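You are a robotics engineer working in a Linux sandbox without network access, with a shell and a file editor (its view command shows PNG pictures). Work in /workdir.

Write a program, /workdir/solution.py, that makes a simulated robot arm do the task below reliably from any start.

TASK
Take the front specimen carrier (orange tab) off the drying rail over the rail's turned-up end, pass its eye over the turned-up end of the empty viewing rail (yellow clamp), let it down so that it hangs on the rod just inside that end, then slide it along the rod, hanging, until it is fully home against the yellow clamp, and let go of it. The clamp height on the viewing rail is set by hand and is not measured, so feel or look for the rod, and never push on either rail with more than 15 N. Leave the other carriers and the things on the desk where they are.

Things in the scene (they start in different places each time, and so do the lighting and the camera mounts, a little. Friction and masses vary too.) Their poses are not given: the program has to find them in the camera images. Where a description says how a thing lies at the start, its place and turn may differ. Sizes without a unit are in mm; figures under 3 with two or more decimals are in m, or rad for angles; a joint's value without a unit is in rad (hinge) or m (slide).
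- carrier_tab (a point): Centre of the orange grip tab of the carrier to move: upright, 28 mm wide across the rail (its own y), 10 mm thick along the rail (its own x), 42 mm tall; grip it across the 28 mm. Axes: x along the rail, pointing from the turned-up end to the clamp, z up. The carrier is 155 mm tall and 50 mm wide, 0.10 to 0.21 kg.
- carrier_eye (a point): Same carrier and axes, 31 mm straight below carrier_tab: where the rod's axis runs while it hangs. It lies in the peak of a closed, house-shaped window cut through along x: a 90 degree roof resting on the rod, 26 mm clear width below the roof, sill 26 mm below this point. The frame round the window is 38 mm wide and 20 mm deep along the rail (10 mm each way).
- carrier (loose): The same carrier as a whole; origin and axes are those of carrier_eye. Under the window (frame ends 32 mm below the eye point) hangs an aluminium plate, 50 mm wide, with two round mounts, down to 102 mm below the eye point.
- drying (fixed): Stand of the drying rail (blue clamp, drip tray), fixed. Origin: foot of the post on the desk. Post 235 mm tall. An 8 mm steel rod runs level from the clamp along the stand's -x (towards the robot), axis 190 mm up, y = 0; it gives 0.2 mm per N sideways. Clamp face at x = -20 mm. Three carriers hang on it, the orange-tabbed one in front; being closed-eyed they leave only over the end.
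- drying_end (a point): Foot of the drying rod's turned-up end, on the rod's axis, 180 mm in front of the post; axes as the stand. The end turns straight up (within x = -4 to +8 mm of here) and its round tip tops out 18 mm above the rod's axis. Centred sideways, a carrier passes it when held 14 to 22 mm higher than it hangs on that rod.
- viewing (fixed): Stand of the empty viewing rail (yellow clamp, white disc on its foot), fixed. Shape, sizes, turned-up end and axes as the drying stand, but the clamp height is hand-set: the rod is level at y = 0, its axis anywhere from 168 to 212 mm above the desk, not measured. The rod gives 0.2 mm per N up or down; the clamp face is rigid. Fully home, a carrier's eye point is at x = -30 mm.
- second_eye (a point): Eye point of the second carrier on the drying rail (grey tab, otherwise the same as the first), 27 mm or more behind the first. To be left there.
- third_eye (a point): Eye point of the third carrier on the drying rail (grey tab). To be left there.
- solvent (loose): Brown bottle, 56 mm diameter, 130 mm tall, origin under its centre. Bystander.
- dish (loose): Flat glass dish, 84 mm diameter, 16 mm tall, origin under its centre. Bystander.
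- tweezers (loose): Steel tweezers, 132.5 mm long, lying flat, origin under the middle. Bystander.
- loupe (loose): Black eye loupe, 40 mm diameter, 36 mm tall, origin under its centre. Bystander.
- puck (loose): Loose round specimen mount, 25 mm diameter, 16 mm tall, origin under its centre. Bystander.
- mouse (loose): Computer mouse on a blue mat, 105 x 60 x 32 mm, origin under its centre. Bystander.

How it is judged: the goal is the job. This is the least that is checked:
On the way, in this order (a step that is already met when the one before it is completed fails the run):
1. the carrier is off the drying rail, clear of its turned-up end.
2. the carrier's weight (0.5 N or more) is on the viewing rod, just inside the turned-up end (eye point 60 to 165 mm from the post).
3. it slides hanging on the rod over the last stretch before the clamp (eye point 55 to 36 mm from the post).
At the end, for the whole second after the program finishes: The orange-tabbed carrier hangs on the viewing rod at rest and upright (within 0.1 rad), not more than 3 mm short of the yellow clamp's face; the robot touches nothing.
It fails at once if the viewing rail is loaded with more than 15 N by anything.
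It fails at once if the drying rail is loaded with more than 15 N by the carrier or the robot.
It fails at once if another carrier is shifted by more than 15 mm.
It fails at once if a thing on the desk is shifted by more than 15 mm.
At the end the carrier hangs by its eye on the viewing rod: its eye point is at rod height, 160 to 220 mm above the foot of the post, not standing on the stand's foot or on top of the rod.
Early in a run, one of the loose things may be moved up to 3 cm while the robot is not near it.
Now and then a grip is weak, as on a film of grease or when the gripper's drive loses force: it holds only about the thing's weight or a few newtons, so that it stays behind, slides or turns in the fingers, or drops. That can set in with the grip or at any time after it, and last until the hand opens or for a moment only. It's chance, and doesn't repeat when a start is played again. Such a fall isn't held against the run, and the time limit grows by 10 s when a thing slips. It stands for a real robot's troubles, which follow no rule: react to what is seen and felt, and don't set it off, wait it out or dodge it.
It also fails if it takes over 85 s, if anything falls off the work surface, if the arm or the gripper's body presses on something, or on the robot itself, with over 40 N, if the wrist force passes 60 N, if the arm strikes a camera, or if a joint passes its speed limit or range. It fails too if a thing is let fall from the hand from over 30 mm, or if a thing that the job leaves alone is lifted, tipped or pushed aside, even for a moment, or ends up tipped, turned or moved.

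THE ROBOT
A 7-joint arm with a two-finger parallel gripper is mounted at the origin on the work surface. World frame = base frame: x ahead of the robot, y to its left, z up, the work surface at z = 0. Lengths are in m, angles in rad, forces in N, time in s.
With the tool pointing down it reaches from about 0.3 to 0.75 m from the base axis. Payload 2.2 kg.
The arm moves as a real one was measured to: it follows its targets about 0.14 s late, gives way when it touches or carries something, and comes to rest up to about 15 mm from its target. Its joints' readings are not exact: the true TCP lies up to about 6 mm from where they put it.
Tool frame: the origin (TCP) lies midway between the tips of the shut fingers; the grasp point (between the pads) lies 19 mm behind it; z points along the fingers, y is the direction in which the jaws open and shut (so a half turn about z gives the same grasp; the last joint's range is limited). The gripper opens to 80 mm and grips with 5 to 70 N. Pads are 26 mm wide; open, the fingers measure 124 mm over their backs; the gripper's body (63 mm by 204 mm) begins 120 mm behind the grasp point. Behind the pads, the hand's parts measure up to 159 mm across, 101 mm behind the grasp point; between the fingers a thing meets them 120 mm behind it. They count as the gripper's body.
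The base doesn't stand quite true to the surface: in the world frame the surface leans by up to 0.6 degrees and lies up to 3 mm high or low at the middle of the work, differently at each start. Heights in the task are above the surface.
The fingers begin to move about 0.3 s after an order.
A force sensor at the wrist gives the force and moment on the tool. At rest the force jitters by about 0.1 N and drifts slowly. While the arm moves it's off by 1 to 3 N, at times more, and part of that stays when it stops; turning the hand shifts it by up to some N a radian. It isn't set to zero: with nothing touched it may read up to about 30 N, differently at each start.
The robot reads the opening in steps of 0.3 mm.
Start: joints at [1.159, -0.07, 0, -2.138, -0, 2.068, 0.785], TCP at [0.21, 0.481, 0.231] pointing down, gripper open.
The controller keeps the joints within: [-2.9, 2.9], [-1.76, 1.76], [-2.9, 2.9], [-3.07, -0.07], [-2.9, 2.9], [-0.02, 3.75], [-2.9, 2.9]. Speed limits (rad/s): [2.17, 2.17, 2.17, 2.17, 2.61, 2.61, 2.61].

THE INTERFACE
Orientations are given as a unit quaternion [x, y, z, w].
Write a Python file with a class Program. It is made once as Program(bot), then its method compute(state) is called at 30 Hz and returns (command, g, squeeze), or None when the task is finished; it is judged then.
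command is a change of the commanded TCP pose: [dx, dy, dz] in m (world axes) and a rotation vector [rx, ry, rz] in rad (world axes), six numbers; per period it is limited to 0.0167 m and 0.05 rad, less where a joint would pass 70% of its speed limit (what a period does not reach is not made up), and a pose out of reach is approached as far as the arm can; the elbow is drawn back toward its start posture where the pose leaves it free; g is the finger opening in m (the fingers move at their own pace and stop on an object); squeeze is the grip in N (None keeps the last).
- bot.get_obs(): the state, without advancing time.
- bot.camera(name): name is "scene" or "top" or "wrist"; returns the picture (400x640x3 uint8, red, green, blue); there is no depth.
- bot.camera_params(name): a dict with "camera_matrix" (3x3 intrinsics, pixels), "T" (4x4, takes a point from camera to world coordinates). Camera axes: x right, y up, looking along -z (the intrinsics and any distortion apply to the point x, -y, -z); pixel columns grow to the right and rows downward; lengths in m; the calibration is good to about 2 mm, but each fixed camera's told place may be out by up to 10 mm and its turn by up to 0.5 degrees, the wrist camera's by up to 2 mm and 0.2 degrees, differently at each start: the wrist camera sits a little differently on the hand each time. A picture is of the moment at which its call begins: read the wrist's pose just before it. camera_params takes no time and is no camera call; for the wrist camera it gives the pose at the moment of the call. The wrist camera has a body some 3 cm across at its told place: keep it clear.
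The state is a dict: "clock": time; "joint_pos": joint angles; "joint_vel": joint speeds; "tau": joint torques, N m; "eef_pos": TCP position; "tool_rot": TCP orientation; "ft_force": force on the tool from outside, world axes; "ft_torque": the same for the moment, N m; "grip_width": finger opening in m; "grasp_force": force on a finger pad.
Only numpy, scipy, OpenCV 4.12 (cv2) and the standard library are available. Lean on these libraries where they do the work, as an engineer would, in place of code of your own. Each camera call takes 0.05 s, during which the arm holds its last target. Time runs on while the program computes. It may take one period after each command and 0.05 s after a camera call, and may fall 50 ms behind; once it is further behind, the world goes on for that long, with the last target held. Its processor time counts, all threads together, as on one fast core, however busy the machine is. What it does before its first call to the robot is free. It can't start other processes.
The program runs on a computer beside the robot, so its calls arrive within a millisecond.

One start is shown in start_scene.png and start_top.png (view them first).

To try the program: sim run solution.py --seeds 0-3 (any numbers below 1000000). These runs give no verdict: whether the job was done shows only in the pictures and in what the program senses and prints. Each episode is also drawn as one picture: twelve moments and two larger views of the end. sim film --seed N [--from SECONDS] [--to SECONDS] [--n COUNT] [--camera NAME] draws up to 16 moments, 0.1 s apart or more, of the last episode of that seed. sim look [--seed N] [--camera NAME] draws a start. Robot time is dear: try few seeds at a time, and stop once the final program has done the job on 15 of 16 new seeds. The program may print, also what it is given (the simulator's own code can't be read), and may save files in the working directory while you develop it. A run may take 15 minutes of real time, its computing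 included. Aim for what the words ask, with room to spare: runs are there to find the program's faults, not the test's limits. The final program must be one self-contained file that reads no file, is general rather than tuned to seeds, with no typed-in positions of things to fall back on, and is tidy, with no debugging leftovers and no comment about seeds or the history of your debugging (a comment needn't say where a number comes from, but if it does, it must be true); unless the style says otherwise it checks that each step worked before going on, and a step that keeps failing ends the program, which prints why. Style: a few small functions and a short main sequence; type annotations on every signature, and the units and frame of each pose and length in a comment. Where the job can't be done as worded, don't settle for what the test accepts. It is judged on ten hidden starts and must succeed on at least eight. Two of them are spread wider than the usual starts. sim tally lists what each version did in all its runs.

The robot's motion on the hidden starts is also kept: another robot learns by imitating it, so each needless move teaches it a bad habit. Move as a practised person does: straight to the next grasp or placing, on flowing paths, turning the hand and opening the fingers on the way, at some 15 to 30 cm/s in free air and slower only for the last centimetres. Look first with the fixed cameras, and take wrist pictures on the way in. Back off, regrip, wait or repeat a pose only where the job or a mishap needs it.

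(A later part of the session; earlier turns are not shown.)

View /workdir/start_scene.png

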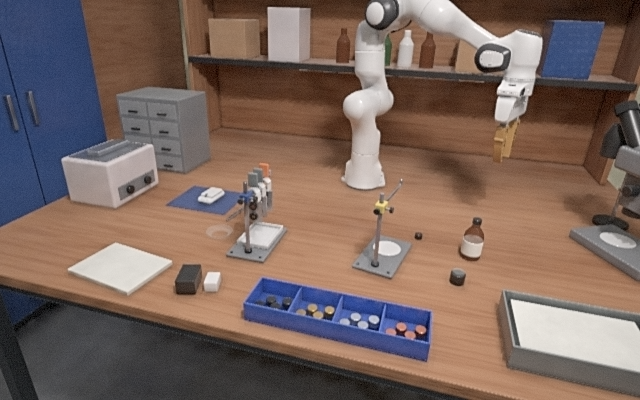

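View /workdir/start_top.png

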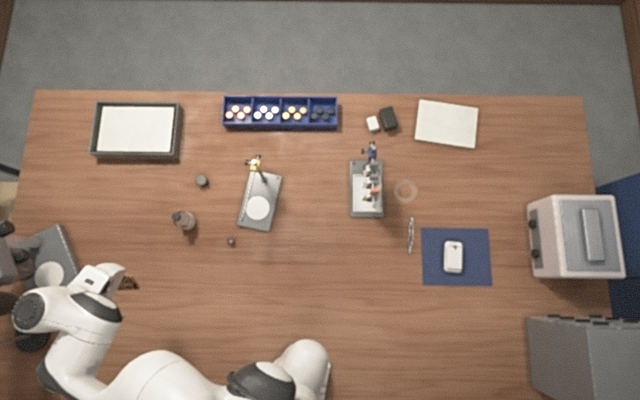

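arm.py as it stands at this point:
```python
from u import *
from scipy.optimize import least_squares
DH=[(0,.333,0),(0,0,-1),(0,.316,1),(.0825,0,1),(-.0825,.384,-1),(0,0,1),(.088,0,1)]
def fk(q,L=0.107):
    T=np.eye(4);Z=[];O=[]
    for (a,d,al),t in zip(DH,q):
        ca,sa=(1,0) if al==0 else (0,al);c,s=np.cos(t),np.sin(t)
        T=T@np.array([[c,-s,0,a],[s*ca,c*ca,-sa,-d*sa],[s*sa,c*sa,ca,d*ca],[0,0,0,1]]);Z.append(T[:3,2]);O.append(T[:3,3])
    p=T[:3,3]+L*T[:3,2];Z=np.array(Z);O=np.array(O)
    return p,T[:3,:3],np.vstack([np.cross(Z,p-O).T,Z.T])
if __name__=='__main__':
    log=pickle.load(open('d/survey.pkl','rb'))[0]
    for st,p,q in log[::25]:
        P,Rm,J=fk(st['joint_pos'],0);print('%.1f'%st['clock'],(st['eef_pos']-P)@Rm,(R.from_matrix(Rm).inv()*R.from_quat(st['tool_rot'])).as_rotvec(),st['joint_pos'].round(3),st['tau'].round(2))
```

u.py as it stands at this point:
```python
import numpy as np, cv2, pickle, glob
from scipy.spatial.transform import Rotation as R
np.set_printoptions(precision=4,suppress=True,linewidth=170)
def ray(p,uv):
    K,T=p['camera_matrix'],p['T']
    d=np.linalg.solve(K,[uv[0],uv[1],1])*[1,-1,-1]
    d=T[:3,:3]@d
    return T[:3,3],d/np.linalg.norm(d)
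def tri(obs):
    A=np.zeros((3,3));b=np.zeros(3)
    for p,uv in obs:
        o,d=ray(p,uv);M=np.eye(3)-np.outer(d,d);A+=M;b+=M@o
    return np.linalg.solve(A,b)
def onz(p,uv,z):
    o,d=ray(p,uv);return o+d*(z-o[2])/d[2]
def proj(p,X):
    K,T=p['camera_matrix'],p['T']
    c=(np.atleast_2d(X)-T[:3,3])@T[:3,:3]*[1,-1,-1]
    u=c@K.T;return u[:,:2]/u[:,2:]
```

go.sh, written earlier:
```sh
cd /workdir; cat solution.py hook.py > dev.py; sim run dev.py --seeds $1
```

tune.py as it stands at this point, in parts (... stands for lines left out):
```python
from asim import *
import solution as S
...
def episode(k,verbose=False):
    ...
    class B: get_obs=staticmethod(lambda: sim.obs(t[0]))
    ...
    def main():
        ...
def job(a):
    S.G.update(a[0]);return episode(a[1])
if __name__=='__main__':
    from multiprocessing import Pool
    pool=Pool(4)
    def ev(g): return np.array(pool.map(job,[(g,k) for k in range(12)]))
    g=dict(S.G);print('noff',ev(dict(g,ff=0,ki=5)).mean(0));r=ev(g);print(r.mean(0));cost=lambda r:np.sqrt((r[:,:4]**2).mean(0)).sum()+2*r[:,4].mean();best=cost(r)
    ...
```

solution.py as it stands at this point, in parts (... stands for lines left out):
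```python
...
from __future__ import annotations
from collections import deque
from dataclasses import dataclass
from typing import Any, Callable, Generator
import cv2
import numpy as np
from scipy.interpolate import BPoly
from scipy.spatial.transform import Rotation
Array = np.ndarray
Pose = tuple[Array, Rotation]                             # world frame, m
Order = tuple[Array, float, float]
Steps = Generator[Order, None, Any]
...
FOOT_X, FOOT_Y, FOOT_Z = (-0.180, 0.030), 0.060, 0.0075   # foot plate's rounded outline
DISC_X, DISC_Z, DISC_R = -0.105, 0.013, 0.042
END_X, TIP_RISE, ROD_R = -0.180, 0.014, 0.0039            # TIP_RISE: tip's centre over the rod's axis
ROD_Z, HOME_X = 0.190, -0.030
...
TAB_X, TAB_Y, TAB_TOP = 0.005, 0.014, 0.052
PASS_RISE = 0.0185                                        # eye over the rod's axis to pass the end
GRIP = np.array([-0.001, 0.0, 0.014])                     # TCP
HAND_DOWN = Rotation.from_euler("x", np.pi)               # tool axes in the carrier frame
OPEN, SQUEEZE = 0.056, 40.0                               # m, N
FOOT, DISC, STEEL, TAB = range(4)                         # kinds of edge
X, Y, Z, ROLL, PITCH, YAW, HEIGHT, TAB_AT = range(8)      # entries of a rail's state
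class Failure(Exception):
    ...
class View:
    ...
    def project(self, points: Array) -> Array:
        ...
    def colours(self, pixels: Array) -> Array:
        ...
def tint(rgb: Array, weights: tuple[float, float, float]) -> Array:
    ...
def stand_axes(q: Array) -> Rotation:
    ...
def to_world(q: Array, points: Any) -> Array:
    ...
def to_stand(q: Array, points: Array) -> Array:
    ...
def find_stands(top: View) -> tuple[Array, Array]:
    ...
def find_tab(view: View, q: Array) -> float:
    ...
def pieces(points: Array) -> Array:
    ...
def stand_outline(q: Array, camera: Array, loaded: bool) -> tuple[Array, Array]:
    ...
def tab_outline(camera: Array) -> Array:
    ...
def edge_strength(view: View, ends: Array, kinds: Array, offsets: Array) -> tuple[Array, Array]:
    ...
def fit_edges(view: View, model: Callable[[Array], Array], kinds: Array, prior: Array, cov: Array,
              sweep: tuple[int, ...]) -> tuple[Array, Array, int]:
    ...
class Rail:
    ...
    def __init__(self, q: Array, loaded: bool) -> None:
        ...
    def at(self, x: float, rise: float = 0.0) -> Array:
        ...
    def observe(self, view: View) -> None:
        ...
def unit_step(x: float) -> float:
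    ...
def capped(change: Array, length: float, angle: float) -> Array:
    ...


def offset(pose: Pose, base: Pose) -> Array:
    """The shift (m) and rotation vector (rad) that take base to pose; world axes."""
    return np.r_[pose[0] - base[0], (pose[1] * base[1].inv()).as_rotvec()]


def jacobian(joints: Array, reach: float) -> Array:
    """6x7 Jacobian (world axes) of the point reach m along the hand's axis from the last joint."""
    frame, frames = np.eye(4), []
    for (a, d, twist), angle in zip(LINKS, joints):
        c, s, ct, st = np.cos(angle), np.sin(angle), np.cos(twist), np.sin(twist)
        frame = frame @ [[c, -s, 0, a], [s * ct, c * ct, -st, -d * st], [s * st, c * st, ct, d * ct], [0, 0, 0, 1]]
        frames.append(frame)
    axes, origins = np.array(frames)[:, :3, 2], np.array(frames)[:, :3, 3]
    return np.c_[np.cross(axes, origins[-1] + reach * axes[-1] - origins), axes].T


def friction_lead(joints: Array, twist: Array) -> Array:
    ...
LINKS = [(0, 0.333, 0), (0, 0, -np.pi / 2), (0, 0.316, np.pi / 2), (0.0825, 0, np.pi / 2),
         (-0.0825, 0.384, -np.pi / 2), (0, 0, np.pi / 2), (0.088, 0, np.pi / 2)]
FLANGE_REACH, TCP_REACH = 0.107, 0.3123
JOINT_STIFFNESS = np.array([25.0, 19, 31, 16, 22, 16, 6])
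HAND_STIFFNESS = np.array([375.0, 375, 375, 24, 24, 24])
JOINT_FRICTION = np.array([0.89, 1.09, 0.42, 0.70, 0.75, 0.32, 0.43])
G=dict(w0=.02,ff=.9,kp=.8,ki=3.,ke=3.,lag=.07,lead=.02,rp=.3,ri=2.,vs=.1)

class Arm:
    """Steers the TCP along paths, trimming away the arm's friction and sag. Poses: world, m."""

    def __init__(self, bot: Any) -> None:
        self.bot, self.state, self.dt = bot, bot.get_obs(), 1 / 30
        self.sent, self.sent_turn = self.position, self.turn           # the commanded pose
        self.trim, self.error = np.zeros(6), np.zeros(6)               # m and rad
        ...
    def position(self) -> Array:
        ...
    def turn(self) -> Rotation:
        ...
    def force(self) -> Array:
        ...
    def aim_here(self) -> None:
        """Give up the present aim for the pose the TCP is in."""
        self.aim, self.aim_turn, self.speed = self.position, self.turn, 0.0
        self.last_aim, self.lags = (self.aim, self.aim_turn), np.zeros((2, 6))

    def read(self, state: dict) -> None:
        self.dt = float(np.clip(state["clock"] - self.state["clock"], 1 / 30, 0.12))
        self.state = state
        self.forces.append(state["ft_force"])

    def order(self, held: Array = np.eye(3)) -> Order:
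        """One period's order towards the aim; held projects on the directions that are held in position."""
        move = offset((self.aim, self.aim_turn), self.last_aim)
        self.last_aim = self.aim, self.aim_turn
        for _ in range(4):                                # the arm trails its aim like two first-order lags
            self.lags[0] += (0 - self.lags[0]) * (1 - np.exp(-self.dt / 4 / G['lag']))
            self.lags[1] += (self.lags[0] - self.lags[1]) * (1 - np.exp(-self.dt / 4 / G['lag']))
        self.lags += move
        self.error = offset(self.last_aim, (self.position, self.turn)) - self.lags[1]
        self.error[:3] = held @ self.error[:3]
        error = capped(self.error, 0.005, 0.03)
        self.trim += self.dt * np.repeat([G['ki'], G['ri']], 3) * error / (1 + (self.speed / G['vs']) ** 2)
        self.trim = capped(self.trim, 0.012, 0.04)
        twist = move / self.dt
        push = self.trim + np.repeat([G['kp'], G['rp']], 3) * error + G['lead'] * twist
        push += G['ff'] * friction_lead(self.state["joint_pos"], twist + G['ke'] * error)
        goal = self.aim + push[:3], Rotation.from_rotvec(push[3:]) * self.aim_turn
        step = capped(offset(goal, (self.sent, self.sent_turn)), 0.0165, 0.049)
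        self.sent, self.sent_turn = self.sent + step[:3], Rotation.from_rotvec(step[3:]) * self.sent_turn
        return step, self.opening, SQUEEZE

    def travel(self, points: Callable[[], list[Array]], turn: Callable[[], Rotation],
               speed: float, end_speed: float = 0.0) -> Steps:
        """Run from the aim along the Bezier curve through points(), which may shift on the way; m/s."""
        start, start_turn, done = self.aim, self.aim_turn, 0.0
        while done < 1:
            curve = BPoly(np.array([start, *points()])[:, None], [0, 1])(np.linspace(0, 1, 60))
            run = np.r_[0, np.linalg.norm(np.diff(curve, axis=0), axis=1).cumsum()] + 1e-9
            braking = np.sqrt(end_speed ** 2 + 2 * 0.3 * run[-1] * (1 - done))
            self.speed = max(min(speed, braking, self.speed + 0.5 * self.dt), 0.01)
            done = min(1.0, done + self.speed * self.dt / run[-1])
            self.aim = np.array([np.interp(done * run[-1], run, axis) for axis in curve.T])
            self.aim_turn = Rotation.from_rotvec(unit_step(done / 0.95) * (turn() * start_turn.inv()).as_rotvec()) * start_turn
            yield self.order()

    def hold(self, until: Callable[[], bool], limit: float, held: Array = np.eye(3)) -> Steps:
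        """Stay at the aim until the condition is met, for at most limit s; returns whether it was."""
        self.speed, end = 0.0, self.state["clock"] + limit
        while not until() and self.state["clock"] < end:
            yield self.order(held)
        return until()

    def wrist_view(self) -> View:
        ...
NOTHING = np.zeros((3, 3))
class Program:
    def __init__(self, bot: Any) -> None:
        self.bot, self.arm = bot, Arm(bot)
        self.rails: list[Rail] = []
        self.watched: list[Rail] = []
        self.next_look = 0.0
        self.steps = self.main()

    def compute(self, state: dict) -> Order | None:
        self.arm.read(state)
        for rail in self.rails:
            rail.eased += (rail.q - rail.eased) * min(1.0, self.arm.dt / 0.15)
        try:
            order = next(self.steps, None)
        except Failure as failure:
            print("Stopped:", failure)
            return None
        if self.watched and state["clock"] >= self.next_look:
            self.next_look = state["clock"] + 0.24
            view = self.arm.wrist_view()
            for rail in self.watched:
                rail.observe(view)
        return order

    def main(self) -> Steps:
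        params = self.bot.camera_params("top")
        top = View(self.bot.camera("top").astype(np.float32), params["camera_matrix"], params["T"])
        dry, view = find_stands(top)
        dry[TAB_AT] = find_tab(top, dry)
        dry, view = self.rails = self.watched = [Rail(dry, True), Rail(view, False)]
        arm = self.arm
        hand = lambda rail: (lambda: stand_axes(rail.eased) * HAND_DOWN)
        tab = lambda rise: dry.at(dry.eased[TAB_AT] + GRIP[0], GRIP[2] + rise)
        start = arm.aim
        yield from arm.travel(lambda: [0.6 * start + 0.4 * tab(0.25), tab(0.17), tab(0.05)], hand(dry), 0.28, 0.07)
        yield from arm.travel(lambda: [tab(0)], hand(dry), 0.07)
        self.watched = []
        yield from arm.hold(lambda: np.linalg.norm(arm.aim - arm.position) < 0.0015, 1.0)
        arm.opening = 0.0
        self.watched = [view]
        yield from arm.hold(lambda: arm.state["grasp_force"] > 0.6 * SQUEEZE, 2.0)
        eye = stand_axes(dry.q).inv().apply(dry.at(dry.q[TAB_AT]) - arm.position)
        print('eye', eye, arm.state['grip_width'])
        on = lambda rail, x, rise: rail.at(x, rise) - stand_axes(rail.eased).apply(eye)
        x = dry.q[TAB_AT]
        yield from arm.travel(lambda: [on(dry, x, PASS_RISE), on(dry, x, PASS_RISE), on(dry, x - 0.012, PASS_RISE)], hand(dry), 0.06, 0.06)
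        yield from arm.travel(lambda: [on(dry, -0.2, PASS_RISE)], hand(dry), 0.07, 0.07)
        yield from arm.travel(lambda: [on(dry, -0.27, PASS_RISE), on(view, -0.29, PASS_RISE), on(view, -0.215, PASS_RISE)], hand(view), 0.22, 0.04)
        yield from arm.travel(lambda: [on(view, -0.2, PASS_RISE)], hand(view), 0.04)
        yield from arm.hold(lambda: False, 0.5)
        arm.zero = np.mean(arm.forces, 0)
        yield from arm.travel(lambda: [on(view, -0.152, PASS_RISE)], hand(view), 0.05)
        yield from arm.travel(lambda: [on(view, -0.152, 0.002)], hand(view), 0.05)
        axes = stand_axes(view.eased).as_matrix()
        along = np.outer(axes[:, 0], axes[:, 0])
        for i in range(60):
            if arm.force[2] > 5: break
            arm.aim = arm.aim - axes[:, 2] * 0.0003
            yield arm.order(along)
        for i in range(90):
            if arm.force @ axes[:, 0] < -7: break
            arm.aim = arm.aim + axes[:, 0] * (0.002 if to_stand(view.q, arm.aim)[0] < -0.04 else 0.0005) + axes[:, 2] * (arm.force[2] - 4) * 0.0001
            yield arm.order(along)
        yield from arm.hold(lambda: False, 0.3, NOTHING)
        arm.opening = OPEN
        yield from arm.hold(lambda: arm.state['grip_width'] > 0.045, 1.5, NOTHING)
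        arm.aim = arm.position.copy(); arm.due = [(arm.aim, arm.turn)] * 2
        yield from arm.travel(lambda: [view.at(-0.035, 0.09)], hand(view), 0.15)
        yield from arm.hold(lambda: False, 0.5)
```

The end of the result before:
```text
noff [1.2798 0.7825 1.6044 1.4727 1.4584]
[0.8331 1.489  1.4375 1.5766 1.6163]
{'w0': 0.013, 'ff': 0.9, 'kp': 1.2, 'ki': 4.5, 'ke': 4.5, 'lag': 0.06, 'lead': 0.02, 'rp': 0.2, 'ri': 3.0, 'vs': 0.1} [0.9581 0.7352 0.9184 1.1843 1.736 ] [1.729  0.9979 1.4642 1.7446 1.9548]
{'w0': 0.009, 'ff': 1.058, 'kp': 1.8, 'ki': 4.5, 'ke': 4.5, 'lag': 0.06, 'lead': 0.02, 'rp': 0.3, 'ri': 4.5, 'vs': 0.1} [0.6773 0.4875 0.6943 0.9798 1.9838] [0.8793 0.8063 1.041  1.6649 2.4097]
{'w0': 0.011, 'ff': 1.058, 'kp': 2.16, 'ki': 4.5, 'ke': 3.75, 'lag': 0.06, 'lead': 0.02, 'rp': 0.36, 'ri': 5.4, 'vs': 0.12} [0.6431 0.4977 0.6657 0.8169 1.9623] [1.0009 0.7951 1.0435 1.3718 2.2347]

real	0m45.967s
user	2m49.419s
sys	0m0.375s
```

```bash
cd /workdir; sed "s/g=dict(S.G);print/g=dict(S.G,ff=0,ki=5);del g['w0'],g['ke'];print/" tune.py > tune2.py; python3 tune2.py; python3 - <<'E'
from tune import *
for g in [dict(w0=.012,ff=.9,kp=1.3,ki=4.5,ke=4,lag=.06,lead=.02,rp=.3,ri=4,vs=.1),dict(ff=0,kp=1.5,ki=6),dict(ff=0,kp=1.5,ki=9)]:
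    r=np.array([job((g,k)) for k in range(12,24)]);print(r.mean(0),r.max(0))
E
```

```text
noff [1.2798 0.7825 1.6044 1.4727 1.4584]
[1.2798 0.7825 1.6044 1.4727 1.4584]
{'ff': 0, 'kp': 1.2, 'ki': 7.5, 'lag': 0.07, 'lead': 0.02, 'rp': 0.2, 'ri': 1.333, 'vs': 0.1} [0.9555 0.7815 1.1621 1.6477 1.4788] [1.6678 1.4768 1.8968 2.2839 1.5571]
{'ff': 0, 'kp': 1.8, 'ki': 7.5, 'lag': 0.07, 'lead': 0.02, 'rp': 0.3, 'ri': 0.889, 'vs': 0.15} [0.7668 0.7886 1.1023 1.3034 1.5349] [0.9865 1.3686 1.5106 2.0994 1.6142]
{'ff': 0, 'kp': 2.16, 'ki': 6.25, 'lag': 0.07, 'lead': 0.02, 'rp': 0.36, 'ri': 0.741, 'vs': 0.15} [0.7235 0.7184 1.0345 1.1839 1.5912] [1.1873 1.2983 1.5649 1.9911 1.6716]
[0.8879 0.5638 0.9203 1.2302 1.7984] [1.41   0.9271 1.423  2.0455 2.0288]
[1.2737 0.793  1.2348 1.7527 1.5291] [1.8686 1.0006 2.0504 2.4848 1.6278]
[1.4255 0.8794 1.2758 2.0792 1.5646] [2.0425 1.2294 1.9785 2.8446 1.6483]
```

```bash
cd /workdir; cp solution.py v1_ff.py; python3 - <<'E'
s=open('solution.py').read()
a=s.index("def jacobian"); b=s.index("class Arm:")
s=s[:a]+s[b:]
a=s.index("    def order("); b=s.index("    def travel(")
s=s[:a]+'''    def order(self) -> Order:
        """One period's order towards the aim."""
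        move = offset((self.aim, self.aim_turn), self.last_aim)
        self.last_aim = self.aim, self.aim_turn
        fade = self.dt / 0.07                             # the arm trails its aim like two lags of 0.07 s
        self.lags = np.exp(-fade) * np.array([[1, 0], [fade, 1]]) @ self.lags + move
        self.error = offset(self.last_aim, (self.position, self.turn)) - self.lags[1]
        self.error[:3] -= self.soft @ self.error[:3]
        error = capped(self.error, 0.005, 0.03)
        self.trim += self.dt * np.repeat([7.0, 1.5], 3) * error / (1 + (self.speed / 0.15) ** 2)
        self.trim[:3] += self.dt * 0.004 * self.soft @ (self.force - self.wanted)
        self.trim = capped(self.trim, 0.016, 0.04)
        push = self.trim + np.repeat([1.6, 0.35], 3) * error + 0.02 * move / self.dt
        goal = self.aim + push[:3], Rotation.from_rotvec(push[3:]) * self.aim_turn
        step = capped(offset(goal, (self.sent, self.sent_turn)), 0.0165, 0.049)
        self.sent, self.sent_turn = self.sent + step[:3], Rotation.from_rotvec(step[3:]) * self.sent_turn
        return step, self.opening, SQUEEZE

'''+s[b:]
s=s.replace("""        self.last_aim, self.lags = (self.aim, self.aim_turn), np.zeros((2, 6))
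""","""        self.last_aim, self.lags = (self.aim, self.aim_turn), np.zeros((2, 6))
        self.soft = np.zeros((3, 3))                      # projects on the directions steered by force
        self.wanted = np.zeros(3)                         # the force to feel in those, N
""")
s=s.replace("speed: float, end_speed: float = 0.0) -> Steps:","speed: float, end_speed: float = 0.0, stop: Callable[[], bool] = bool) -> Steps:").replace("""        while done < 1:
""","""        while done < 1:
            if stop():
                return True
""").replace("""            yield self.order()

    def hold""","""            yield self.order()
        return False

    def hold""").replace(", held: Array = np.eye(3)) -> Steps",") -> Steps").replace("self.order(held)","self.order()")
a=s.index("    def compute("); b=s.index("    def main(")
s=s[:a]+'''    def compute(self, state: dict) -> Order | None:
        if self.watched and state["clock"] >= self.next_look:
            self.next_look = state["clock"] + 0.24
            view = self.arm.wrist_view()
            for rail in self.watched:
                rail.observe(view)
            state = self.bot.get_obs()
        self.arm.read(state)
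        for rail in self.rails:
            rail.eased += (rail.q - rail.eased) * min(1.0, self.arm.dt / 0.15)
        try:
            return next(self.steps, None)
        except Failure as failure:
            print("Stopped:", failure)
            return None

'''+s[b:]
a=s.index("        start = arm.aim\n")
s=s[:a]+'''        start = arm.aim
        self.next_look = arm.state['clock'] + 0.5
        yield from arm.travel(lambda: [0.6 * start + 0.4 * tab(0.25), tab(0.17), tab(0.055)], hand(dry), 0.28, 0.09)
        yield from arm.travel(lambda: [tab(0)], hand(dry), 0.09)
        self.watched = [view]
        yield from arm.hold(lambda: np.linalg.norm(arm.aim - arm.position) < 0.004, 1.0)
        arm.opening = 0.0
        yield from arm.hold(lambda: arm.state["grip_width"] < 0.036, 2.0)
        arm.zero = np.mean(arm.forces, 0)
        eye = stand_axes(dry.q).inv().apply(dry.at(dry.q[TAB_AT]) - arm.position)
        eye[1] = 0
        yield from arm.hold(lambda: arm.state["grasp_force"] > 0.6 * SQUEEZE, 2.0)
        print('eye', eye, arm.state['grip_width'])
        on = lambda rail, x, rise: rail.at(x, rise) - stand_axes(rail.eased).apply(eye)
        x = dry.q[TAB_AT]
        yield from arm.travel(lambda: [on(dry, x, PASS_RISE), on(dry, x, PASS_RISE), on(dry, x - 0.012, PASS_RISE)], hand(dry), 0.05, 0.05)
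        yield from arm.travel(lambda: [on(dry, -0.205, PASS_RISE)], hand(dry), 0.07, 0.07)
        yield from arm.travel(lambda: [on(dry, -0.27, PASS_RISE), on(view, -0.29, PASS_RISE), on(view, -0.22, PASS_RISE)], hand(view), 0.22, 0.05)
        yield from arm.travel(lambda: [on(view, -0.2, PASS_RISE)], hand(view), 0.05, 0.05)
        arm.zero = np.mean(arm.forces, 0)
        yield from arm.travel(lambda: [on(view, -0.158, PASS_RISE)], hand(view), 0.05, 0.05)
        yield from arm.travel(lambda: [on(view, -0.148, PASS_RISE), on(view, -0.145, 0.002)], hand(view), 0.05, 0.015)
        axes = stand_axes(view.eased).as_matrix()
        touched = yield from arm.travel(lambda: [on(view, -0.141, -0.008)], hand(view), 0.015, 0.015, lambda: arm.force[2] > 2)
        arm.soft, arm.wanted = np.eye(3) - np.outer(axes[:, 0], axes[:, 0]), 3.5 * axes[:, 2]
        base, x0 = arm.aim, to_stand(view.eased, arm.aim)[0] + eye[0]
        yield from arm.travel(lambda: [base + axes[:, 0] * (-0.037 - x0)], hand(view), 0.10, 0.02)
        drag = arm.force @ axes[:, 0]
        home = yield from arm.travel(lambda: [base + axes[:, 0] * (-0.018 - x0)], hand(view), 0.02, 0.02, lambda: arm.force @ axes[:, 0] < drag - 2.5)
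        print(touched, home, drag, to_stand(view.q, arm.position) + eye - [0, 0, view.q[HEIGHT]])
        arm.aim_here()
        arm.trim[:3] -= axes[:, 0] * (axes[:, 0] @ arm.trim[:3])
        arm.trim[3:] = 0
        arm.opening = OPEN
        yield from arm.hold(lambda: arm.state['grip_width'] > 0.042, 1.5)
        yield from arm.travel(lambda: [view.at(-0.035, 0.09)], hand(view), 0.15)
        yield from arm.hold(lambda: False, 0.3)
'''
open('solution.py','w').write(s)
E
sh go.sh 1-4;  python3 -c "
from u import *
log,pics=pickle.load(open('r/234671.pkl','rb'))
P=[min(pics[1:],key=lambda p:abs(p['st']['clock']-t)) for t in (4.0,4.5,6,7.5,10.3,13.3)]
r=[cv2.resize(p['im'][170:320,225:355],None,fx=5,fy=5,interpolation=cv2.INTER_CUBIC) for p in P]
cv2.imwrite('b.png',np.vstack([np.hstack(r[:3]),np.hstack(r[3:])])[...,::-1])"
```

View /workdir/b.png

```text
seed 1: ran (15.46 s, 0.16 s of it while the program computed)
  peaks (forces smoothed over 0.04 s; joint_speed as a share of its limit): {'wrist_N': 5.73, 'joint_speed': 0.33}
  printed:
    eye [ 0.0021076   0.         -0.01342981] 0.025844000000000002
    True True -1.2499875176413635 [-0.03028439 -0.00098334  0.00033241]
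    LOG /workdir/r/57332.pkl
seed 2: ran (14.35 s, 0.15 s of it while the program computed)
  peaks (forces smoothed over 0.04 s; joint_speed as a share of its limit): {'wrist_N': 6.5, 'joint_speed': 0.26}
  printed:
    eye [ 0.001159    0.         -0.01500673] 0.025560000000000003
    True True -1.6254056031436532 [-0.02907227  0.00148125  0.00073499]
    LOG /workdir/r/17752.pkl
seed 3: ran (14.83 s, 0.22 s of it while the program computed)
  peaks (forces smoothed over 0.04 s; joint_speed as a share of its limit): {'wrist_N': 6.64, 'joint_speed': 0.26}
  printed:
    eye [ 0.00089023  0.         -0.0131813 ] 0.025560000000000003
    True True -1.2609937472150163 [-0.02980096  0.0007507   0.0010449 ]
    LOG /workdir/r/206989.pkl
seed 4: ran (14.46 s, 0.16 s of it while the program computed)
  peaks (forces smoothed over 0.04 s; joint_speed as a share of its limit): {'wrist_N': 5.55, 'joint_speed': 0.25}
  printed:
    eye [-0.00043844  0.         -0.01385175] 0.025844000000000002
    True True -1.8680221272543238 [-0.03013867  0.00042241  0.00105389]
    LOG /workdir/r/527977.pkl
seed 1 drawn, picture: /workdir/pics/film_23_1.png
seed 2 drawn, picture: /workdir/pics/film_23_2.png
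seed 3 drawn, picture: /workdir/pics/film_23_3.png
seed 4 drawn, picture: /workdir/pics/film_23_4.png
4 run
```

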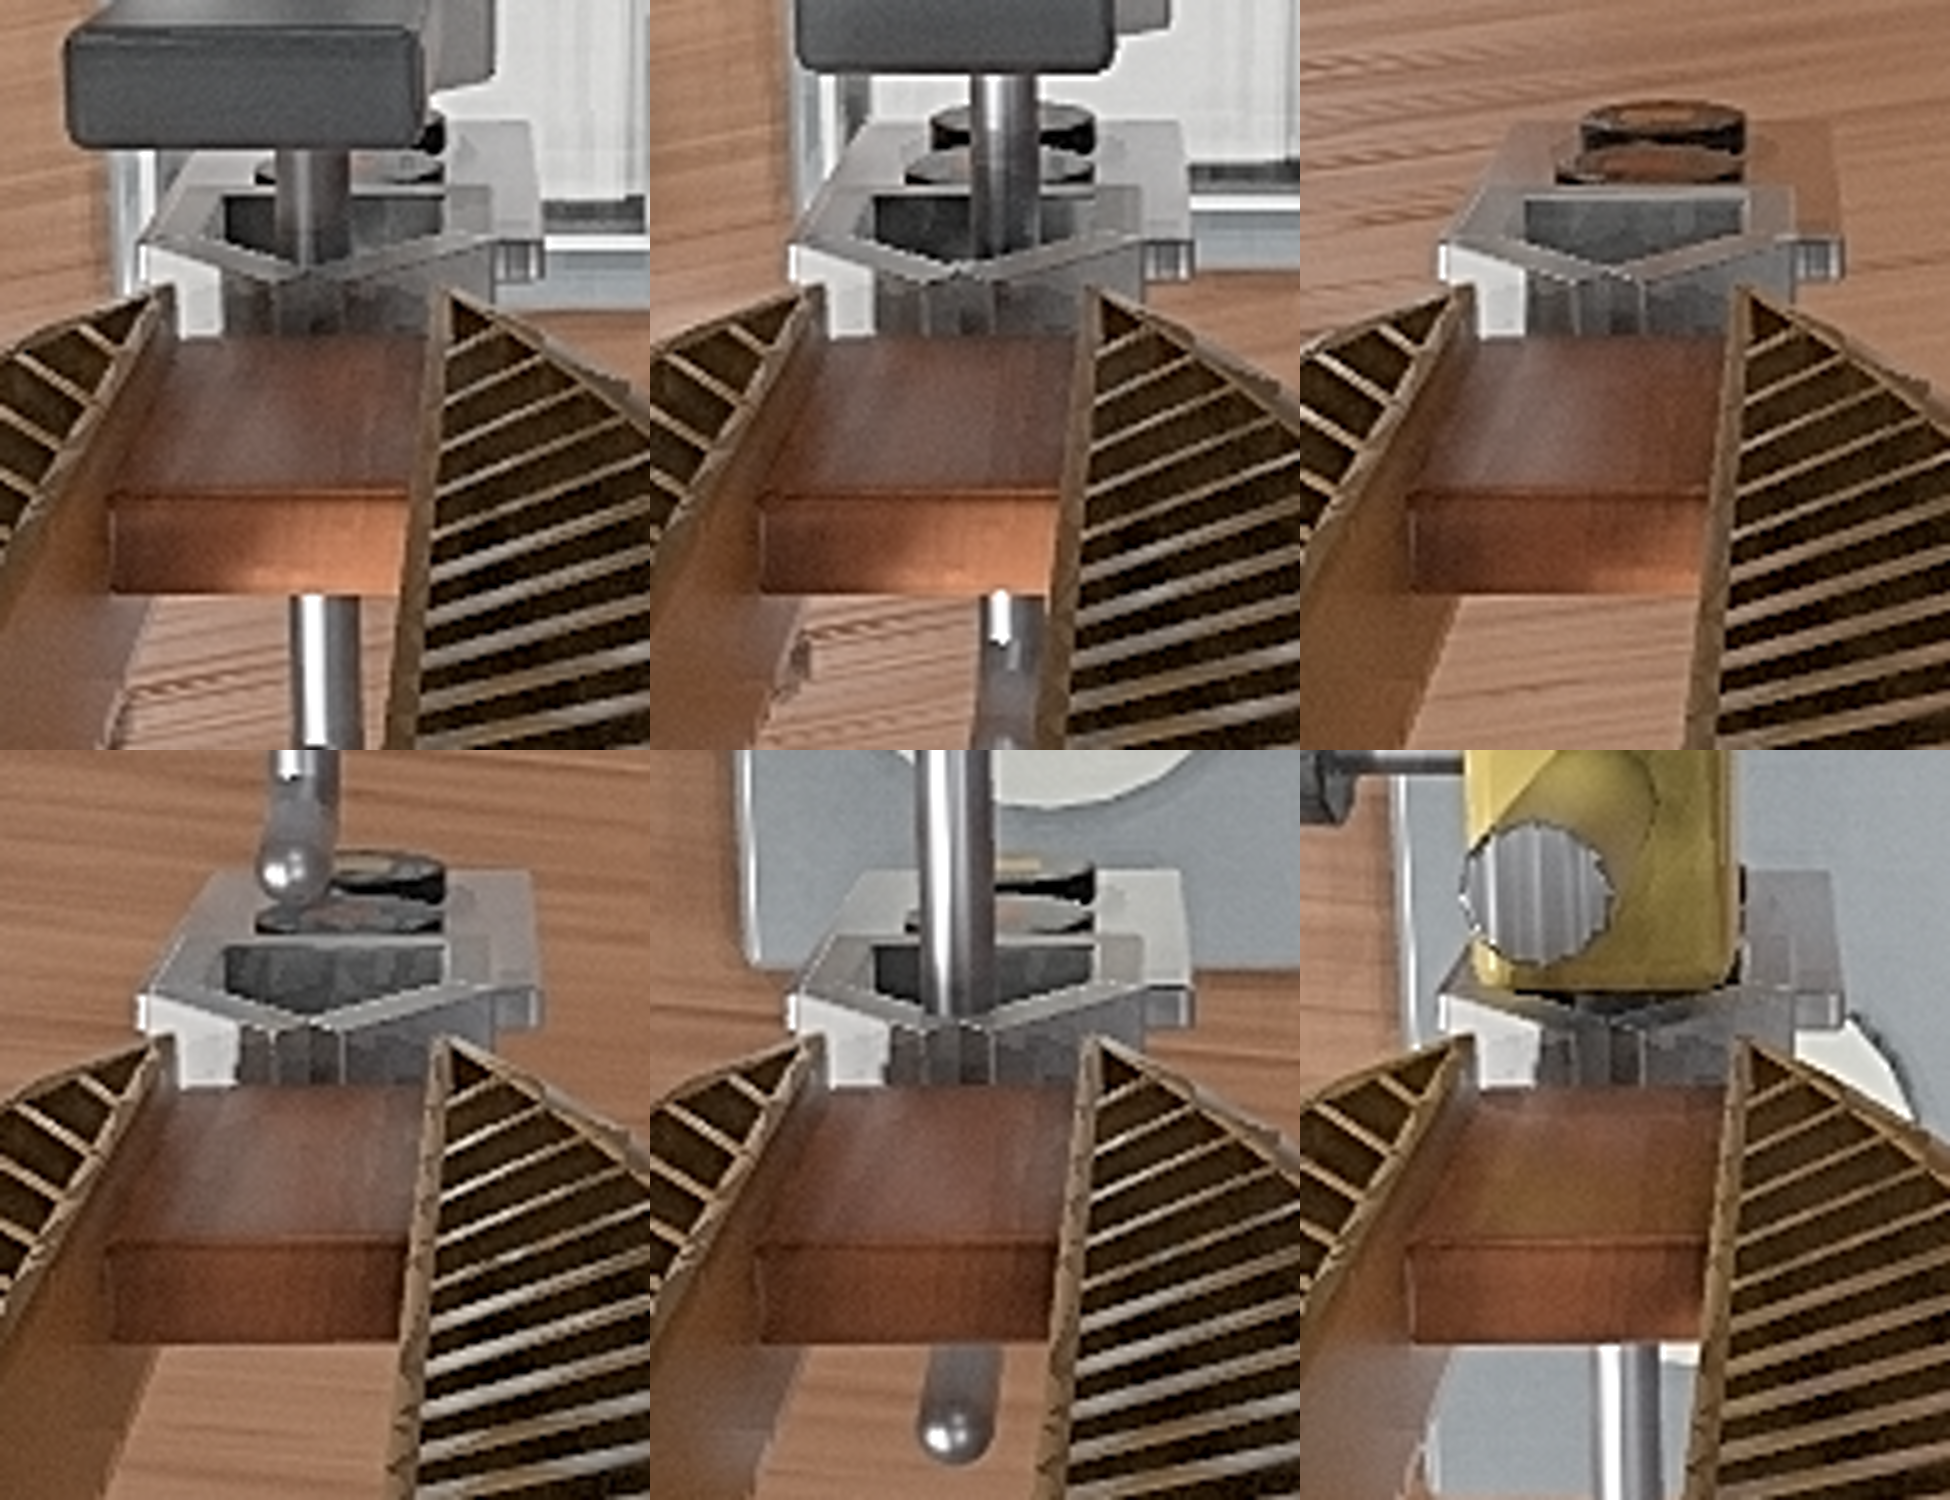

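```bash
cd /workdir; python3 show.py 57332 l 2.5 99 4 | cut -c1-185; sh go.sh 5-16 | grep -v drawn | cut -c1-150
```

```text
 2.66 [-195.5  182.5  135.5] e [   4.1   -3.5   -1.1] r [  -3.8   10.7   -1.2] push [  22.8  -71.6   -3.2] F [  -0.0    0.8    0.5] 55.9 0 main:394 travel:331
 2.84 [-183.8  118.0  130.2] e [   4.9    2.3   -0.0] r [  -3.2   12.2   -2.6] push [  25.2  -52.7   -4.8] F [  -0.3   -0.1    0.7] 55.9 0 main:394 travel:331
 2.98 [-174.7   79.4  125.5] e [   4.8    1.6   -0.8] r [  -5.1   10.6    1.5] push [  24.4  -44.4  -11.0] F [  -1.1   -0.7    0.1] 55.9 0 main:394 travel:331
 3.16 [-161.2   41.2  112.8] e [   0.6   -2.2   -0.8] r [   1.5    5.2   -0.3] push [  11.5  -40.8  -18.8] F [  -0.1   -0.4    0.3] 55.9 0 main:394 travel:331
 3.34 [-156.1    7.9   90.7] e [   1.7    3.6    2.4] r [   6.9   -2.3   -0.3] push [  10.6   -6.2  -13.7] F [   0.2   -0.1   -0.3] 55.9 0 main:394 travel:331
 3.48 [-154.2   -1.2   76.0] e [   2.0    4.3    1.6] r [  10.4  -10.1    4.4] push [  10.5    6.9   -8.8] F [  -0.6   -1.6   -0.4] 55.9 0 main:395 travel:331
 3.66 [-147.0    2.9   65.2] e [  -4.7   -2.7   -3.9] r [  13.7   -9.7   -5.6] push [  -7.9   -8.0  -23.1] F [   0.3    0.7   -0.0] 55.9 0 main:395 travel:331
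 3.84 [-154.3   -3.4   43.9] e [   2.5    3.5    1.1] r [  11.2   -7.1    0.7] push [   8.7    8.4  -13.0] F [  -0.0    0.4   -0.1] 55.9 0 main:395 travel:331
 3.98 [-154.2   -0.9   32.6] e [   2.8    1.0   -0.0] r [   5.0   -6.8    2.5] push [  11.8    3.6  -13.0] F [  -1.9   -0.7   -1.1] 55.9 0 main:395 travel:331
 4.16 [-146.4    3.6   21.6] e [  -4.8   -3.5   -2.2] r [   7.0   -3.2   -6.0] push [  -9.9  -10.5  -11.2] F [   0.7    1.1    0.4] 55.9 0 main:397 hold:338
 4.34 [-155.6   -4.8   10.7] e [   4.7    4.9    4.0] r [   6.1  -11.0    3.2] push [  10.9    9.3    8.9] F [  -0.2   -0.0   -0.7] 55.9 0 main:399 hold:338
 4.47 [-153.0   -2.6   11.3] e [   2.1    2.7    2.9] r [   4.1   -8.3   -1.2] push [   9.4    9.4   11.1] F [  -1.1   -1.0    0.1] 55.9 0 main:399 hold:338
 4.66 [-146.0    4.3   13.0] e [  -4.9   -4.2    1.0] r [   3.2   -3.7  -17.5] push [ -10.9  -10.3    7.9] F [   0.5    1.1    0.2] 46.9 0 main:399 hold:338
 4.84 [-152.5   -5.3   14.0] e [   1.6    5.4   -0.0] r [   0.6   -0.7    4.8] push [   3.1   14.9    6.3] F [  -0.1    0.6    1.0] 28.7 12 main:403 hold:338
 4.97 [-149.1    1.6   16.4] e [  -1.8   -1.5   -1.8] r [  -6.2    2.3   -4.5] push [  -5.7   -1.1    5.7] F [  -1.3   -1.5    0.1] 25.8 40 main:407 travel:331
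 5.16 [-149.6   -0.2   16.8] e [  -1.7    0.3    3.5] r [  -5.8    4.6   -1.9] push [  -9.8    2.3   24.2] F [  -0.4   -1.4   -1.0] 25.8 40 main:407 travel:331
 5.34 [-154.1    1.5   26.8] e [   0.6   -1.5    1.4] r [ -13.4    3.8   -0.7] push [  -9.5   -2.8   17.6] F [  -0.8   -1.4   -2.1] 25.8 40 main:407 travel:331
 5.47 [-155.9    1.0   35.6] e [  -3.0   -1.0   -4.6] r [ -10.8   10.6   -3.1] push [ -20.6   -2.7   -2.2] F [  -0.6   -0.7   -1.1] 25.8 40 main:408 travel:331
 5.66 [-168.6   -2.1   29.8] e [   0.6    2.1    2.0] r [ -10.2   -4.3    4.7] push [ -16.5    7.0   12.1] F [  -0.5   -1.4   -1.4] 25.8 40 main:408 travel:331
 5.84 [-177.8    0.2   31.8] e [  -2.2   -0.2    0.1] r [  -8.3   -5.7    0.9] push [ -25.3    1.6    9.3] F [  -0.8   -1.5   -2.2] 25.8 40 main:408 travel:331
 5.97 [-188.1    0.2   35.3] e [  -1.7   -0.2   -3.4] r [  -6.6   -2.5    3.7] push [ -25.8    1.3   -2.0] F [  -0.1   -0.7   -0.9] 25.8 40 main:408 travel:331
 6.16 [-206.1   -0.0   29.9] e [   4.3    0.0    2.0] r [ -10.0   -4.2   14.1] push [  -7.4    4.3   12.1] F [  -1.5   -1.5   -2.0] 25.8 40 main:409 travel:331
 6.34 [-210.1    4.4   32.5] e [  -5.3    0.6   -0.8] r [  -6.8   -2.5    4.2] push [ -33.7   28.2    4.6] F [  -0.8   -1.2   -1.9] 25.8 40 main:409 travel:331
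 6.47 [-222.3   18.0   31.2] e [  -3.3    5.8   -0.1] r [ -10.6   -8.7   -5.7] push [ -22.8   50.9    5.8] F [   0.2   -3.1   -1.2] 25.8 40 main:409 travel:331
 6.66 [-233.3   62.5   30.8] e [   0.4   -3.6   -0.8] r [ -17.7   -9.4   -9.2] push [  -8.0   33.7    3.8] F [  -1.5   -1.2   -2.0] 25.8 40 main:409 travel:331
 6.84 [-234.2   99.3   30.7] e [  -0.2   -1.1   -2.1] r [  -7.3   -3.9  -11.6] push [  -6.0   40.1   -0.4] F [  -1.0   -0.6   -1.3] 25.8 40 main:409 travel:331
 6.97 [-235.5  124.1   26.7] e [   2.4    4.6    0.9] r [   2.1  -11.0  -10.0] push [   2.7   54.1    7.2] F [  -1.5   -2.3   -1.6] 25.8 40 main:409 travel:331
 7.16 [-228.1  170.4   26.9] e [  -1.4   -2.5   -0.7] r [  10.3   -8.9  -14.4] push [  -5.1   36.3    3.4] F [  -0.6    0.1   -1.6] 25.8 40 main:409 travel:331
 7.34 [-263.8 -195.3   39.0] e [   2.1    1.6   -0.8] r [   9.0   -7.0  -12.9] push [  -2.8   46.1    2.7] F [  -0.8   -1.1   -1.5] 25.8 40 main:409 travel:331
 7.47 [-264.4 -166.2   37.7] e [   1.7    3.2   -0.5] r [   6.6   -4.2   -8.3] push [  -1.7   50.1    3.4] F [  -1.2   -2.9   -1.3] 25.8 40 main:409 travel:331
 7.66 [-265.0 -121.0   37.2] e [   2.6   -2.6   -1.2] r [  12.3    1.4  -12.9] push [   3.8   34.7    1.0] F [  -0.8   -0.5   -1.6] 25.8 40 main:409 travel:331
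 7.84 [-264.6  -88.2   36.3] e [   5.0    4.2   -1.6] r [  14.0   13.3   -8.9] push [  13.2   51.0    0.1] F [  -0.9   -1.1   -1.2] 25.8 40 main:409 travel:331
 7.97 [-261.3  -60.1   35.6] e [   6.6    5.5   -1.9] r [  15.9   17.6   -6.9] push [  18.8   46.5   -0.2] F [  -1.0   -2.1   -1.3] 25.8 40 main:409 travel:331
 8.16 [-251.2  -25.4   35.7] e [   5.7   -0.5   -2.4] r [  12.6   18.3   -9.7] push [  27.5   24.6   -3.4] F [  -1.0    0.0   -1.4] 25.8 40 main:409 travel:331
 8.34 [-233.7   -5.4   32.2] e [   1.4   -0.8    0.2] r [  -4.7    9.8   -4.9] push [  20.0    6.3    2.4] F [  -0.9   -0.2   -1.6] 25.8 40 main:410 travel:331
 8.47 [-222.1   -1.3   29.9] e [  -0.8   -0.3    2.2] r [ -10.0    3.7   -3.0] push [  11.4    2.4    9.3] F [  -0.2   -0.8   -1.8] 25.8 40 main:410 travel:331
 8.66 [-212.8   -0.2   32.0] e [  -0.4    0.2   -0.2] r [ -10.4    6.5   -1.1] push [  10.4    2.7    4.4] F [  -0.4   -1.2   -1.8] 25.8 40 main:410 travel:331
 8.84 [-206.2    0.6   33.2] e [   1.8   -0.2   -1.6] r [  -6.6    9.9   -1.7] push [  17.2    1.2   -1.0] F [   0.0   -0.0    0.2] 25.8 40 main:412 travel:331
 8.97 [-198.8   -0.0   31.5] e [   1.1    0.3    0.2] r [  -5.1    8.0   -1.8] push [  16.7    2.8    3.2] F [  -0.6   -0.0   -0.2] 25.8 40 main:412 travel:331
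 9.16 [-187.4    0.4   30.1] e [  -1.4    0.0    1.4] r [  -6.6    3.8   -0.2] push [   9.2    2.2    7.7] F [   0.5   -0.3    0.0] 25.8 40 main:412 travel:331
 9.34 [-180.5    1.1   32.5] e [   0.7   -0.6   -1.0] r [  -5.7    2.9   -0.8] push [  14.9   -0.0    1.5] F [   0.3    0.1    0.1] 25.8 40 main:412 travel:331
 9.47 [-173.7    0.4   32.9] e [   0.9   -0.1   -1.2] r [  -4.1    5.3   -0.1] push [  16.0    1.1   -0.1] F [  -0.3    0.0    0.2] 25.8 40 main:412 travel:331
 9.66 [-163.6   -0.1   30.0] e [  -0.5    0.3    1.8] r [  -4.0    2.0    2.9] push [  11.1    2.7    7.8] F [   0.4   -0.1    0.2] 25.8 40 main:413 travel:331
 9.84 [-155.9    1.3   31.5] e [  -0.3   -1.1   -1.1] r [  -3.8    0.5    2.1] push [   9.5   -1.8   -4.8] F [   0.4   -0.0    0.2] 25.8 40 main:413 travel:331
 9.97 [-153.0   -0.4   28.1] e [   1.4    0.5   -2.1] r [  -1.6   -3.0    3.6] push [  11.9    2.1  -11.2] F [   0.2    0.2    0.7] 25.8 40 main:413 travel:331
10.16 [-149.1   -0.7   15.4] e [   1.1    0.8    3.0] r [   0.2   -9.7    2.9] push [  10.5    4.4    7.0] F [   0.5   -0.2   -0.1] 25.8 40 main:415 travel:331
10.34 [-144.4   -0.2   15.4] e [  -2.2    0.2   -1.6] r [   1.7   -6.0    0.9] push [   0.3    3.4   -2.3] F [   0.4   -0.7    0.5] 25.8 40 main:415 travel:331
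10.47 [-144.3    0.9   14.5] e [  -1.5   -0.9   -2.8] r [   1.6   -4.9   -1.0] push [   0.4    0.1   -7.8] F [   0.6   -0.6    1.4] 25.8 40 main:415 travel:331
10.66 [-143.8   -1.1   11.9] e [  -0.6   -0.0    0.0] r [   2.6   -3.3    1.4] push [   6.6    3.0   -3.2] F [  -0.2   -1.1    3.2] 25.8 40 main:418 travel:331
10.84 [-141.5   -0.9   12.6] e [   4.9   -0.0   -0.0] r [   1.9   -0.7    2.6] push [  33.9    2.5   -3.7] F [  -1.2   -0.5    3.7] 25.8 40 main:418 travel:331
10.97 [-127.6   -1.0   13.7] e [   3.3   -0.0   -0.0] r [  -0.3    8.0    7.4] push [  33.7    2.5   -5.4] F [  -1.5   -0.2    2.0] 25.8 40 main:418 travel:331
11.16 [-104.7   -0.9   11.6] e [  -2.1    0.0    0.0] r [  -2.9    7.9   15.7] push [  18.9    2.1   -3.3] F [  -1.2   -0.7    5.4] 25.8 40 main:418 travel:331
11.34 [ -91.0   -0.9   13.5] e [   2.3   -0.0   -0.0] r [  -0.8    6.0   13.8] push [  31.8    1.7   -3.7] F [  -1.5   -0.4    4.6] 25.8 40 main:418 travel:331
11.47 [ -76.5   -1.0   13.5] e [   1.7   -0.0   -0.0] r [  -1.2    5.5   11.9] push [  31.2    1.6   -4.2] F [  -1.1   -0.6    2.4] 25.8 40 main:418 travel:331
11.66 [ -55.7   -1.0   12.9] e [  -1.3    0.0    0.0] r [  -3.4    3.1   10.6] push [  19.2    1.1   -3.5] F [  -1.3   -0.7    5.0] 25.8 40 main:418 travel:331
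11.84 [ -43.6   -1.0   13.4] e [   0.1   -0.0   -0.0] r [  -2.6    1.8    8.8] push [  12.9    0.5   -3.1] F [  -1.2   -0.8    4.7] 25.8 40 main:420 travel:331
11.97 [ -38.5   -1.0   13.4] e [  -0.7    0.0    0.0] r [  -2.0    0.8    7.4] push [   8.7    0.1   -2.4] F [  -1.1   -0.7    4.7] 25.8 40 main:420 travel:331
12.16 [ -35.6   -1.0   13.6] e [   0.2   -0.0   -0.0] r [  -1.0    0.5    5.6] push [  10.5   -0.4   -2.0] F [  -0.9   -0.5    3.9] 25.8 40 main:420 travel:331
12.34 [ -32.7   -1.0   13.6] e [   0.9   -0.0   -0.0] r [   0.2   -1.7    3.3] push [  13.1   -0.4   -1.9] F [  -1.8    0.0    3.9] 25.8 40 main:420 travel:331
12.47 [ -32.4   -1.0   13.8] e [   0.0    0.0    0.0] r [   0.0    0.0    0.0] push [   3.6   -1.6    2.8] F [  -3.9   -0.2    4.3] 25.8 40 main:426 hold:338
12.66 [ -32.7   -0.9   13.9] e [   0.2    0.1   -0.1] r [   1.2   -5.2   -0.3] push [   0.7   -1.6    3.5] F [  -2.4    1.3    3.1] 25.8 40 main:426 hold:338
12.84 [ -32.4   -1.6   13.8] e [  -0.0    0.8   -0.1] r [   1.8   -5.1    0.6] push [   0.3    0.6    3.5] F [  -1.8    0.5    2.9] 29.3 0 main:426 hold:338
12.97 [ -31.5   -3.2   13.9] e [  -1.0    2.3   -0.2] r [   2.6   -3.2    3.1] push [  -2.8    6.5    3.1] F [   0.5   -0.1    1.1] 41.5 0 main:426 hold:338
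13.16 [ -31.9   -0.4   13.9] e [  -0.5   -0.7    1.9] r [   2.6   -2.3   -1.7] push [  -2.9   -0.6   19.4] F [   0.2    0.2    1.1] 55.1 0 main:427 travel:331
13.34 [ -30.4   -1.5   23.7] e [  -2.5    0.6    4.4] r [   3.7    2.8    0.3] push [  -9.4    2.7   42.8] F [   0.5    0.3    0.1] 55.9 0 main:427 travel:331
13.47 [ -31.8   -2.5   45.3] e [  -1.6    1.9    0.9] r [   5.4    2.7    1.4] push [  -8.4    6.9   35.0] F [   0.2   -0.5   -0.1] 55.9 0 main:427 travel:331
13.66 [ -34.1    0.5   74.2] e [   0.1   -0.8   -5.0] r [   5.2   11.3   -3.7] push [  -4.2   -0.0    8.3] F [   0.2   -0.1    2.4] 55.9 0 main:427 travel:331
13.84 [ -35.1   -2.1   80.8] e [   0.5    2.0    3.8] r [   7.3    6.8   -0.0] push [  -2.0    8.0   20.4] F [   0.1    0.2    1.0] 55.9 0 main:428 hold:338
13.97 [ -35.8   -1.6   89.0] e [   1.0    1.6   -0.4] r [   6.3    2.7    0.8] push [   0.2    9.0    7.6] F [   0.4   -0.4    0.4] 55.9 0 main:428 hold:338
14.16 [ -34.6    1.8   94.3] e [  -0.3   -1.9   -5.3] r [   3.4    7.9   -2.5] push [  -3.0   -0.8   -9.6] F [   0.3    0.6    2.2] 55.9 0 
cpu max [0.037, 0.049, 0.052, 0.055, 0.198]
seed 5: ran (14.17 s, 0.22 s of it while the program computed)
  peaks (forces smoothed over 0.04 s; joint_speed as a share of its limit): {'wrist_N': 5.9, 'joint_speed': 0.28}
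  printed:
    eye [ 0.00220977  0.         -0.0134443 ] 0.025844000000000002
    True True -0.8578659637405134 [-0.02879853  0.00185243 -0.00055068]
    LOG /workdir/r/88298.pkl
seed 6: ran (13.0 s, 0.2 s of it while the program computed)
  peaks (forces smoothed over 0.04 s; joint_speed as a share of its limit): {'wrist_N': 5.83, 'joint_speed': 0.32}
  printed:
    eye [-3.63942473e-05  0.00000000e+00 -1.39618123e-02] 0.025276000000000003
    True True -1.2376472259245177 [-0.04152827  0.00140295 -0.00182681]
    LOG /workdir/r/213818.pkl
seed 7: ran (14.11 s, 0.16 s of it while the program computed)
  peaks (forces smoothed over 0.04 s; joint_speed as a share of its limit): {'wrist_N': 6.85, 'joint_speed': 0.28}
  printed:
    eye [ 0.00069789  0.         -0.01465153] 0.025560000000000003
    True True -1.4316236749094233 [-3.87757430e-02 -7.65380172e-06  1.52605885e-03]
    LOG /workdir/r/122666.pkl
seed 8: ran (13.57 s, 0.17 s of it while the program computed)
  peaks (forces smoothed over 0.04 s; joint_speed as a share of its limit): {'wrist_N': 6.48, 'joint_speed': 0.26}
  printed:
    eye [-0.00012364  0.         -0.01399214] 0.025560000000000003
    True True -0.4199835481677666 [-0.03946842 -0.00042429  0.00040874]
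    LOG /workdir/r/14339.pkl
seed 9: ran (15.04 s, 0.21 s of it while the program computed)
  peaks (forces smoothed over 0.04 s; joint_speed as a share of its limit): {'wrist_N': 19.97, 'joint_speed': 0.26}
  printed:
    eye [ 0.0012973   0.         -0.01435064] 0.025560000000000003
    False True -1.7871283805408897 [-0.03075385 -0.0081554  -0.02169295]
    LOG /workdir/r/221117.pkl
seed 10: ran (14.77 s, 0.12 s of it while the program computed)
  peaks (forces smoothed over 0.04 s; joint_speed as a share of its limit): {'wrist_N': 5.9, 'joint_speed': 0.3}
  printed:
    eye [-5.54173506e-05  0.00000000e+00 -1.34395719e-02] 0.025844000000000002
    True True -0.7057423530190942 [-0.03059121 -0.00084343 -0.00058344]
    LOG /workdir/r/155041.pkl
seed 11: ran (14.51 s, 0.21 s of it while the program computed)
  peaks (forces smoothed over 0.04 s; joint_speed as a share of its limit): {'wrist_N': 7.13, 'joint_speed': 0.3}
  printed:
    eye [ 0.00203023  0.         -0.01371386] 0.025844000000000002
    True True -0.9007970921883384 [-0.02712969  0.0013449   0.00609293]
    LOG /workdir/r/339370.pkl
seed 12: ran (14.71 s, 0.23 s of it while the program computed)
  peaks (forces smoothed over 0.04 s; joint_speed as a share of its limit): {'wrist_N': 6.93, 'joint_speed': 0.28}
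  printed:
    eye [ 0.00094154  0.         -0.0132389 ] 0.025560000000000003
    True True -1.5989054386987476 [-0.03891534  0.00083642 -0.00083717]
    LOG /workdir/r/200547.pkl
seed 13: ran (14.19 s, 0.21 s of it while the program computed)
  peaks (forces smoothed over 0.04 s; joint_speed as a share of its limit): {'wrist_N': 6.71, 'joint_speed': 0.25}
  printed:
    eye [ 0.00152827  0.         -0.01376127] 0.025844000000000002
    True True -1.2587649649313748 [-0.02877523  0.00187291  0.00060594]
    LOG /workdir/r/127638.pkl
seed 14: ran (15.11 s, 0.12 s of it while the program computed)
  peaks (forces smoothed over 0.04 s; joint_speed as a share of its limit): {'wrist_N': 4.87, 'joint_speed': 0.32}
  printed:
    eye [ 2.70362555e-05  0.00000000e+00 -1.36115223e-02] 0.025560000000000003
    True True -1.2615544147932962 [-0.0294692   0.00144981 -0.00037263]
    LOG /workdir/r/281803.pkl
seed 15: ran (14.7 s, 0.15 s of it while the program computed)
  peaks (forces smoothed over 0.04 s; joint_speed as a share of its limit): {'wrist_N': 35.06, 'joint_speed': 0.74}
  printed:
    eye [ 0.00089572  0.         -0.01387156] 0.025560000000000003
    True True 1.588648491411111 [-0.02686154 -0.00021432 -0.01075312]
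    LOG /workdir/r/86216.pkl
seed 16: ran (14.47 s, 0.14 s of it while the program computed)
  peaks (forces smoothed over 0.04 s; joint_speed as a share of its limit): {'wrist_N': 7.18, 'joint_speed': 0.3}
  printed:
    eye [ 0.00144668  0.         -0.01328936] 0.025276000000000003
    True True -1.8864851526720219 [-0.03834709  0.00081981 -0.00013186]
    LOG /workdir/r/256751.pkl
12 run
```

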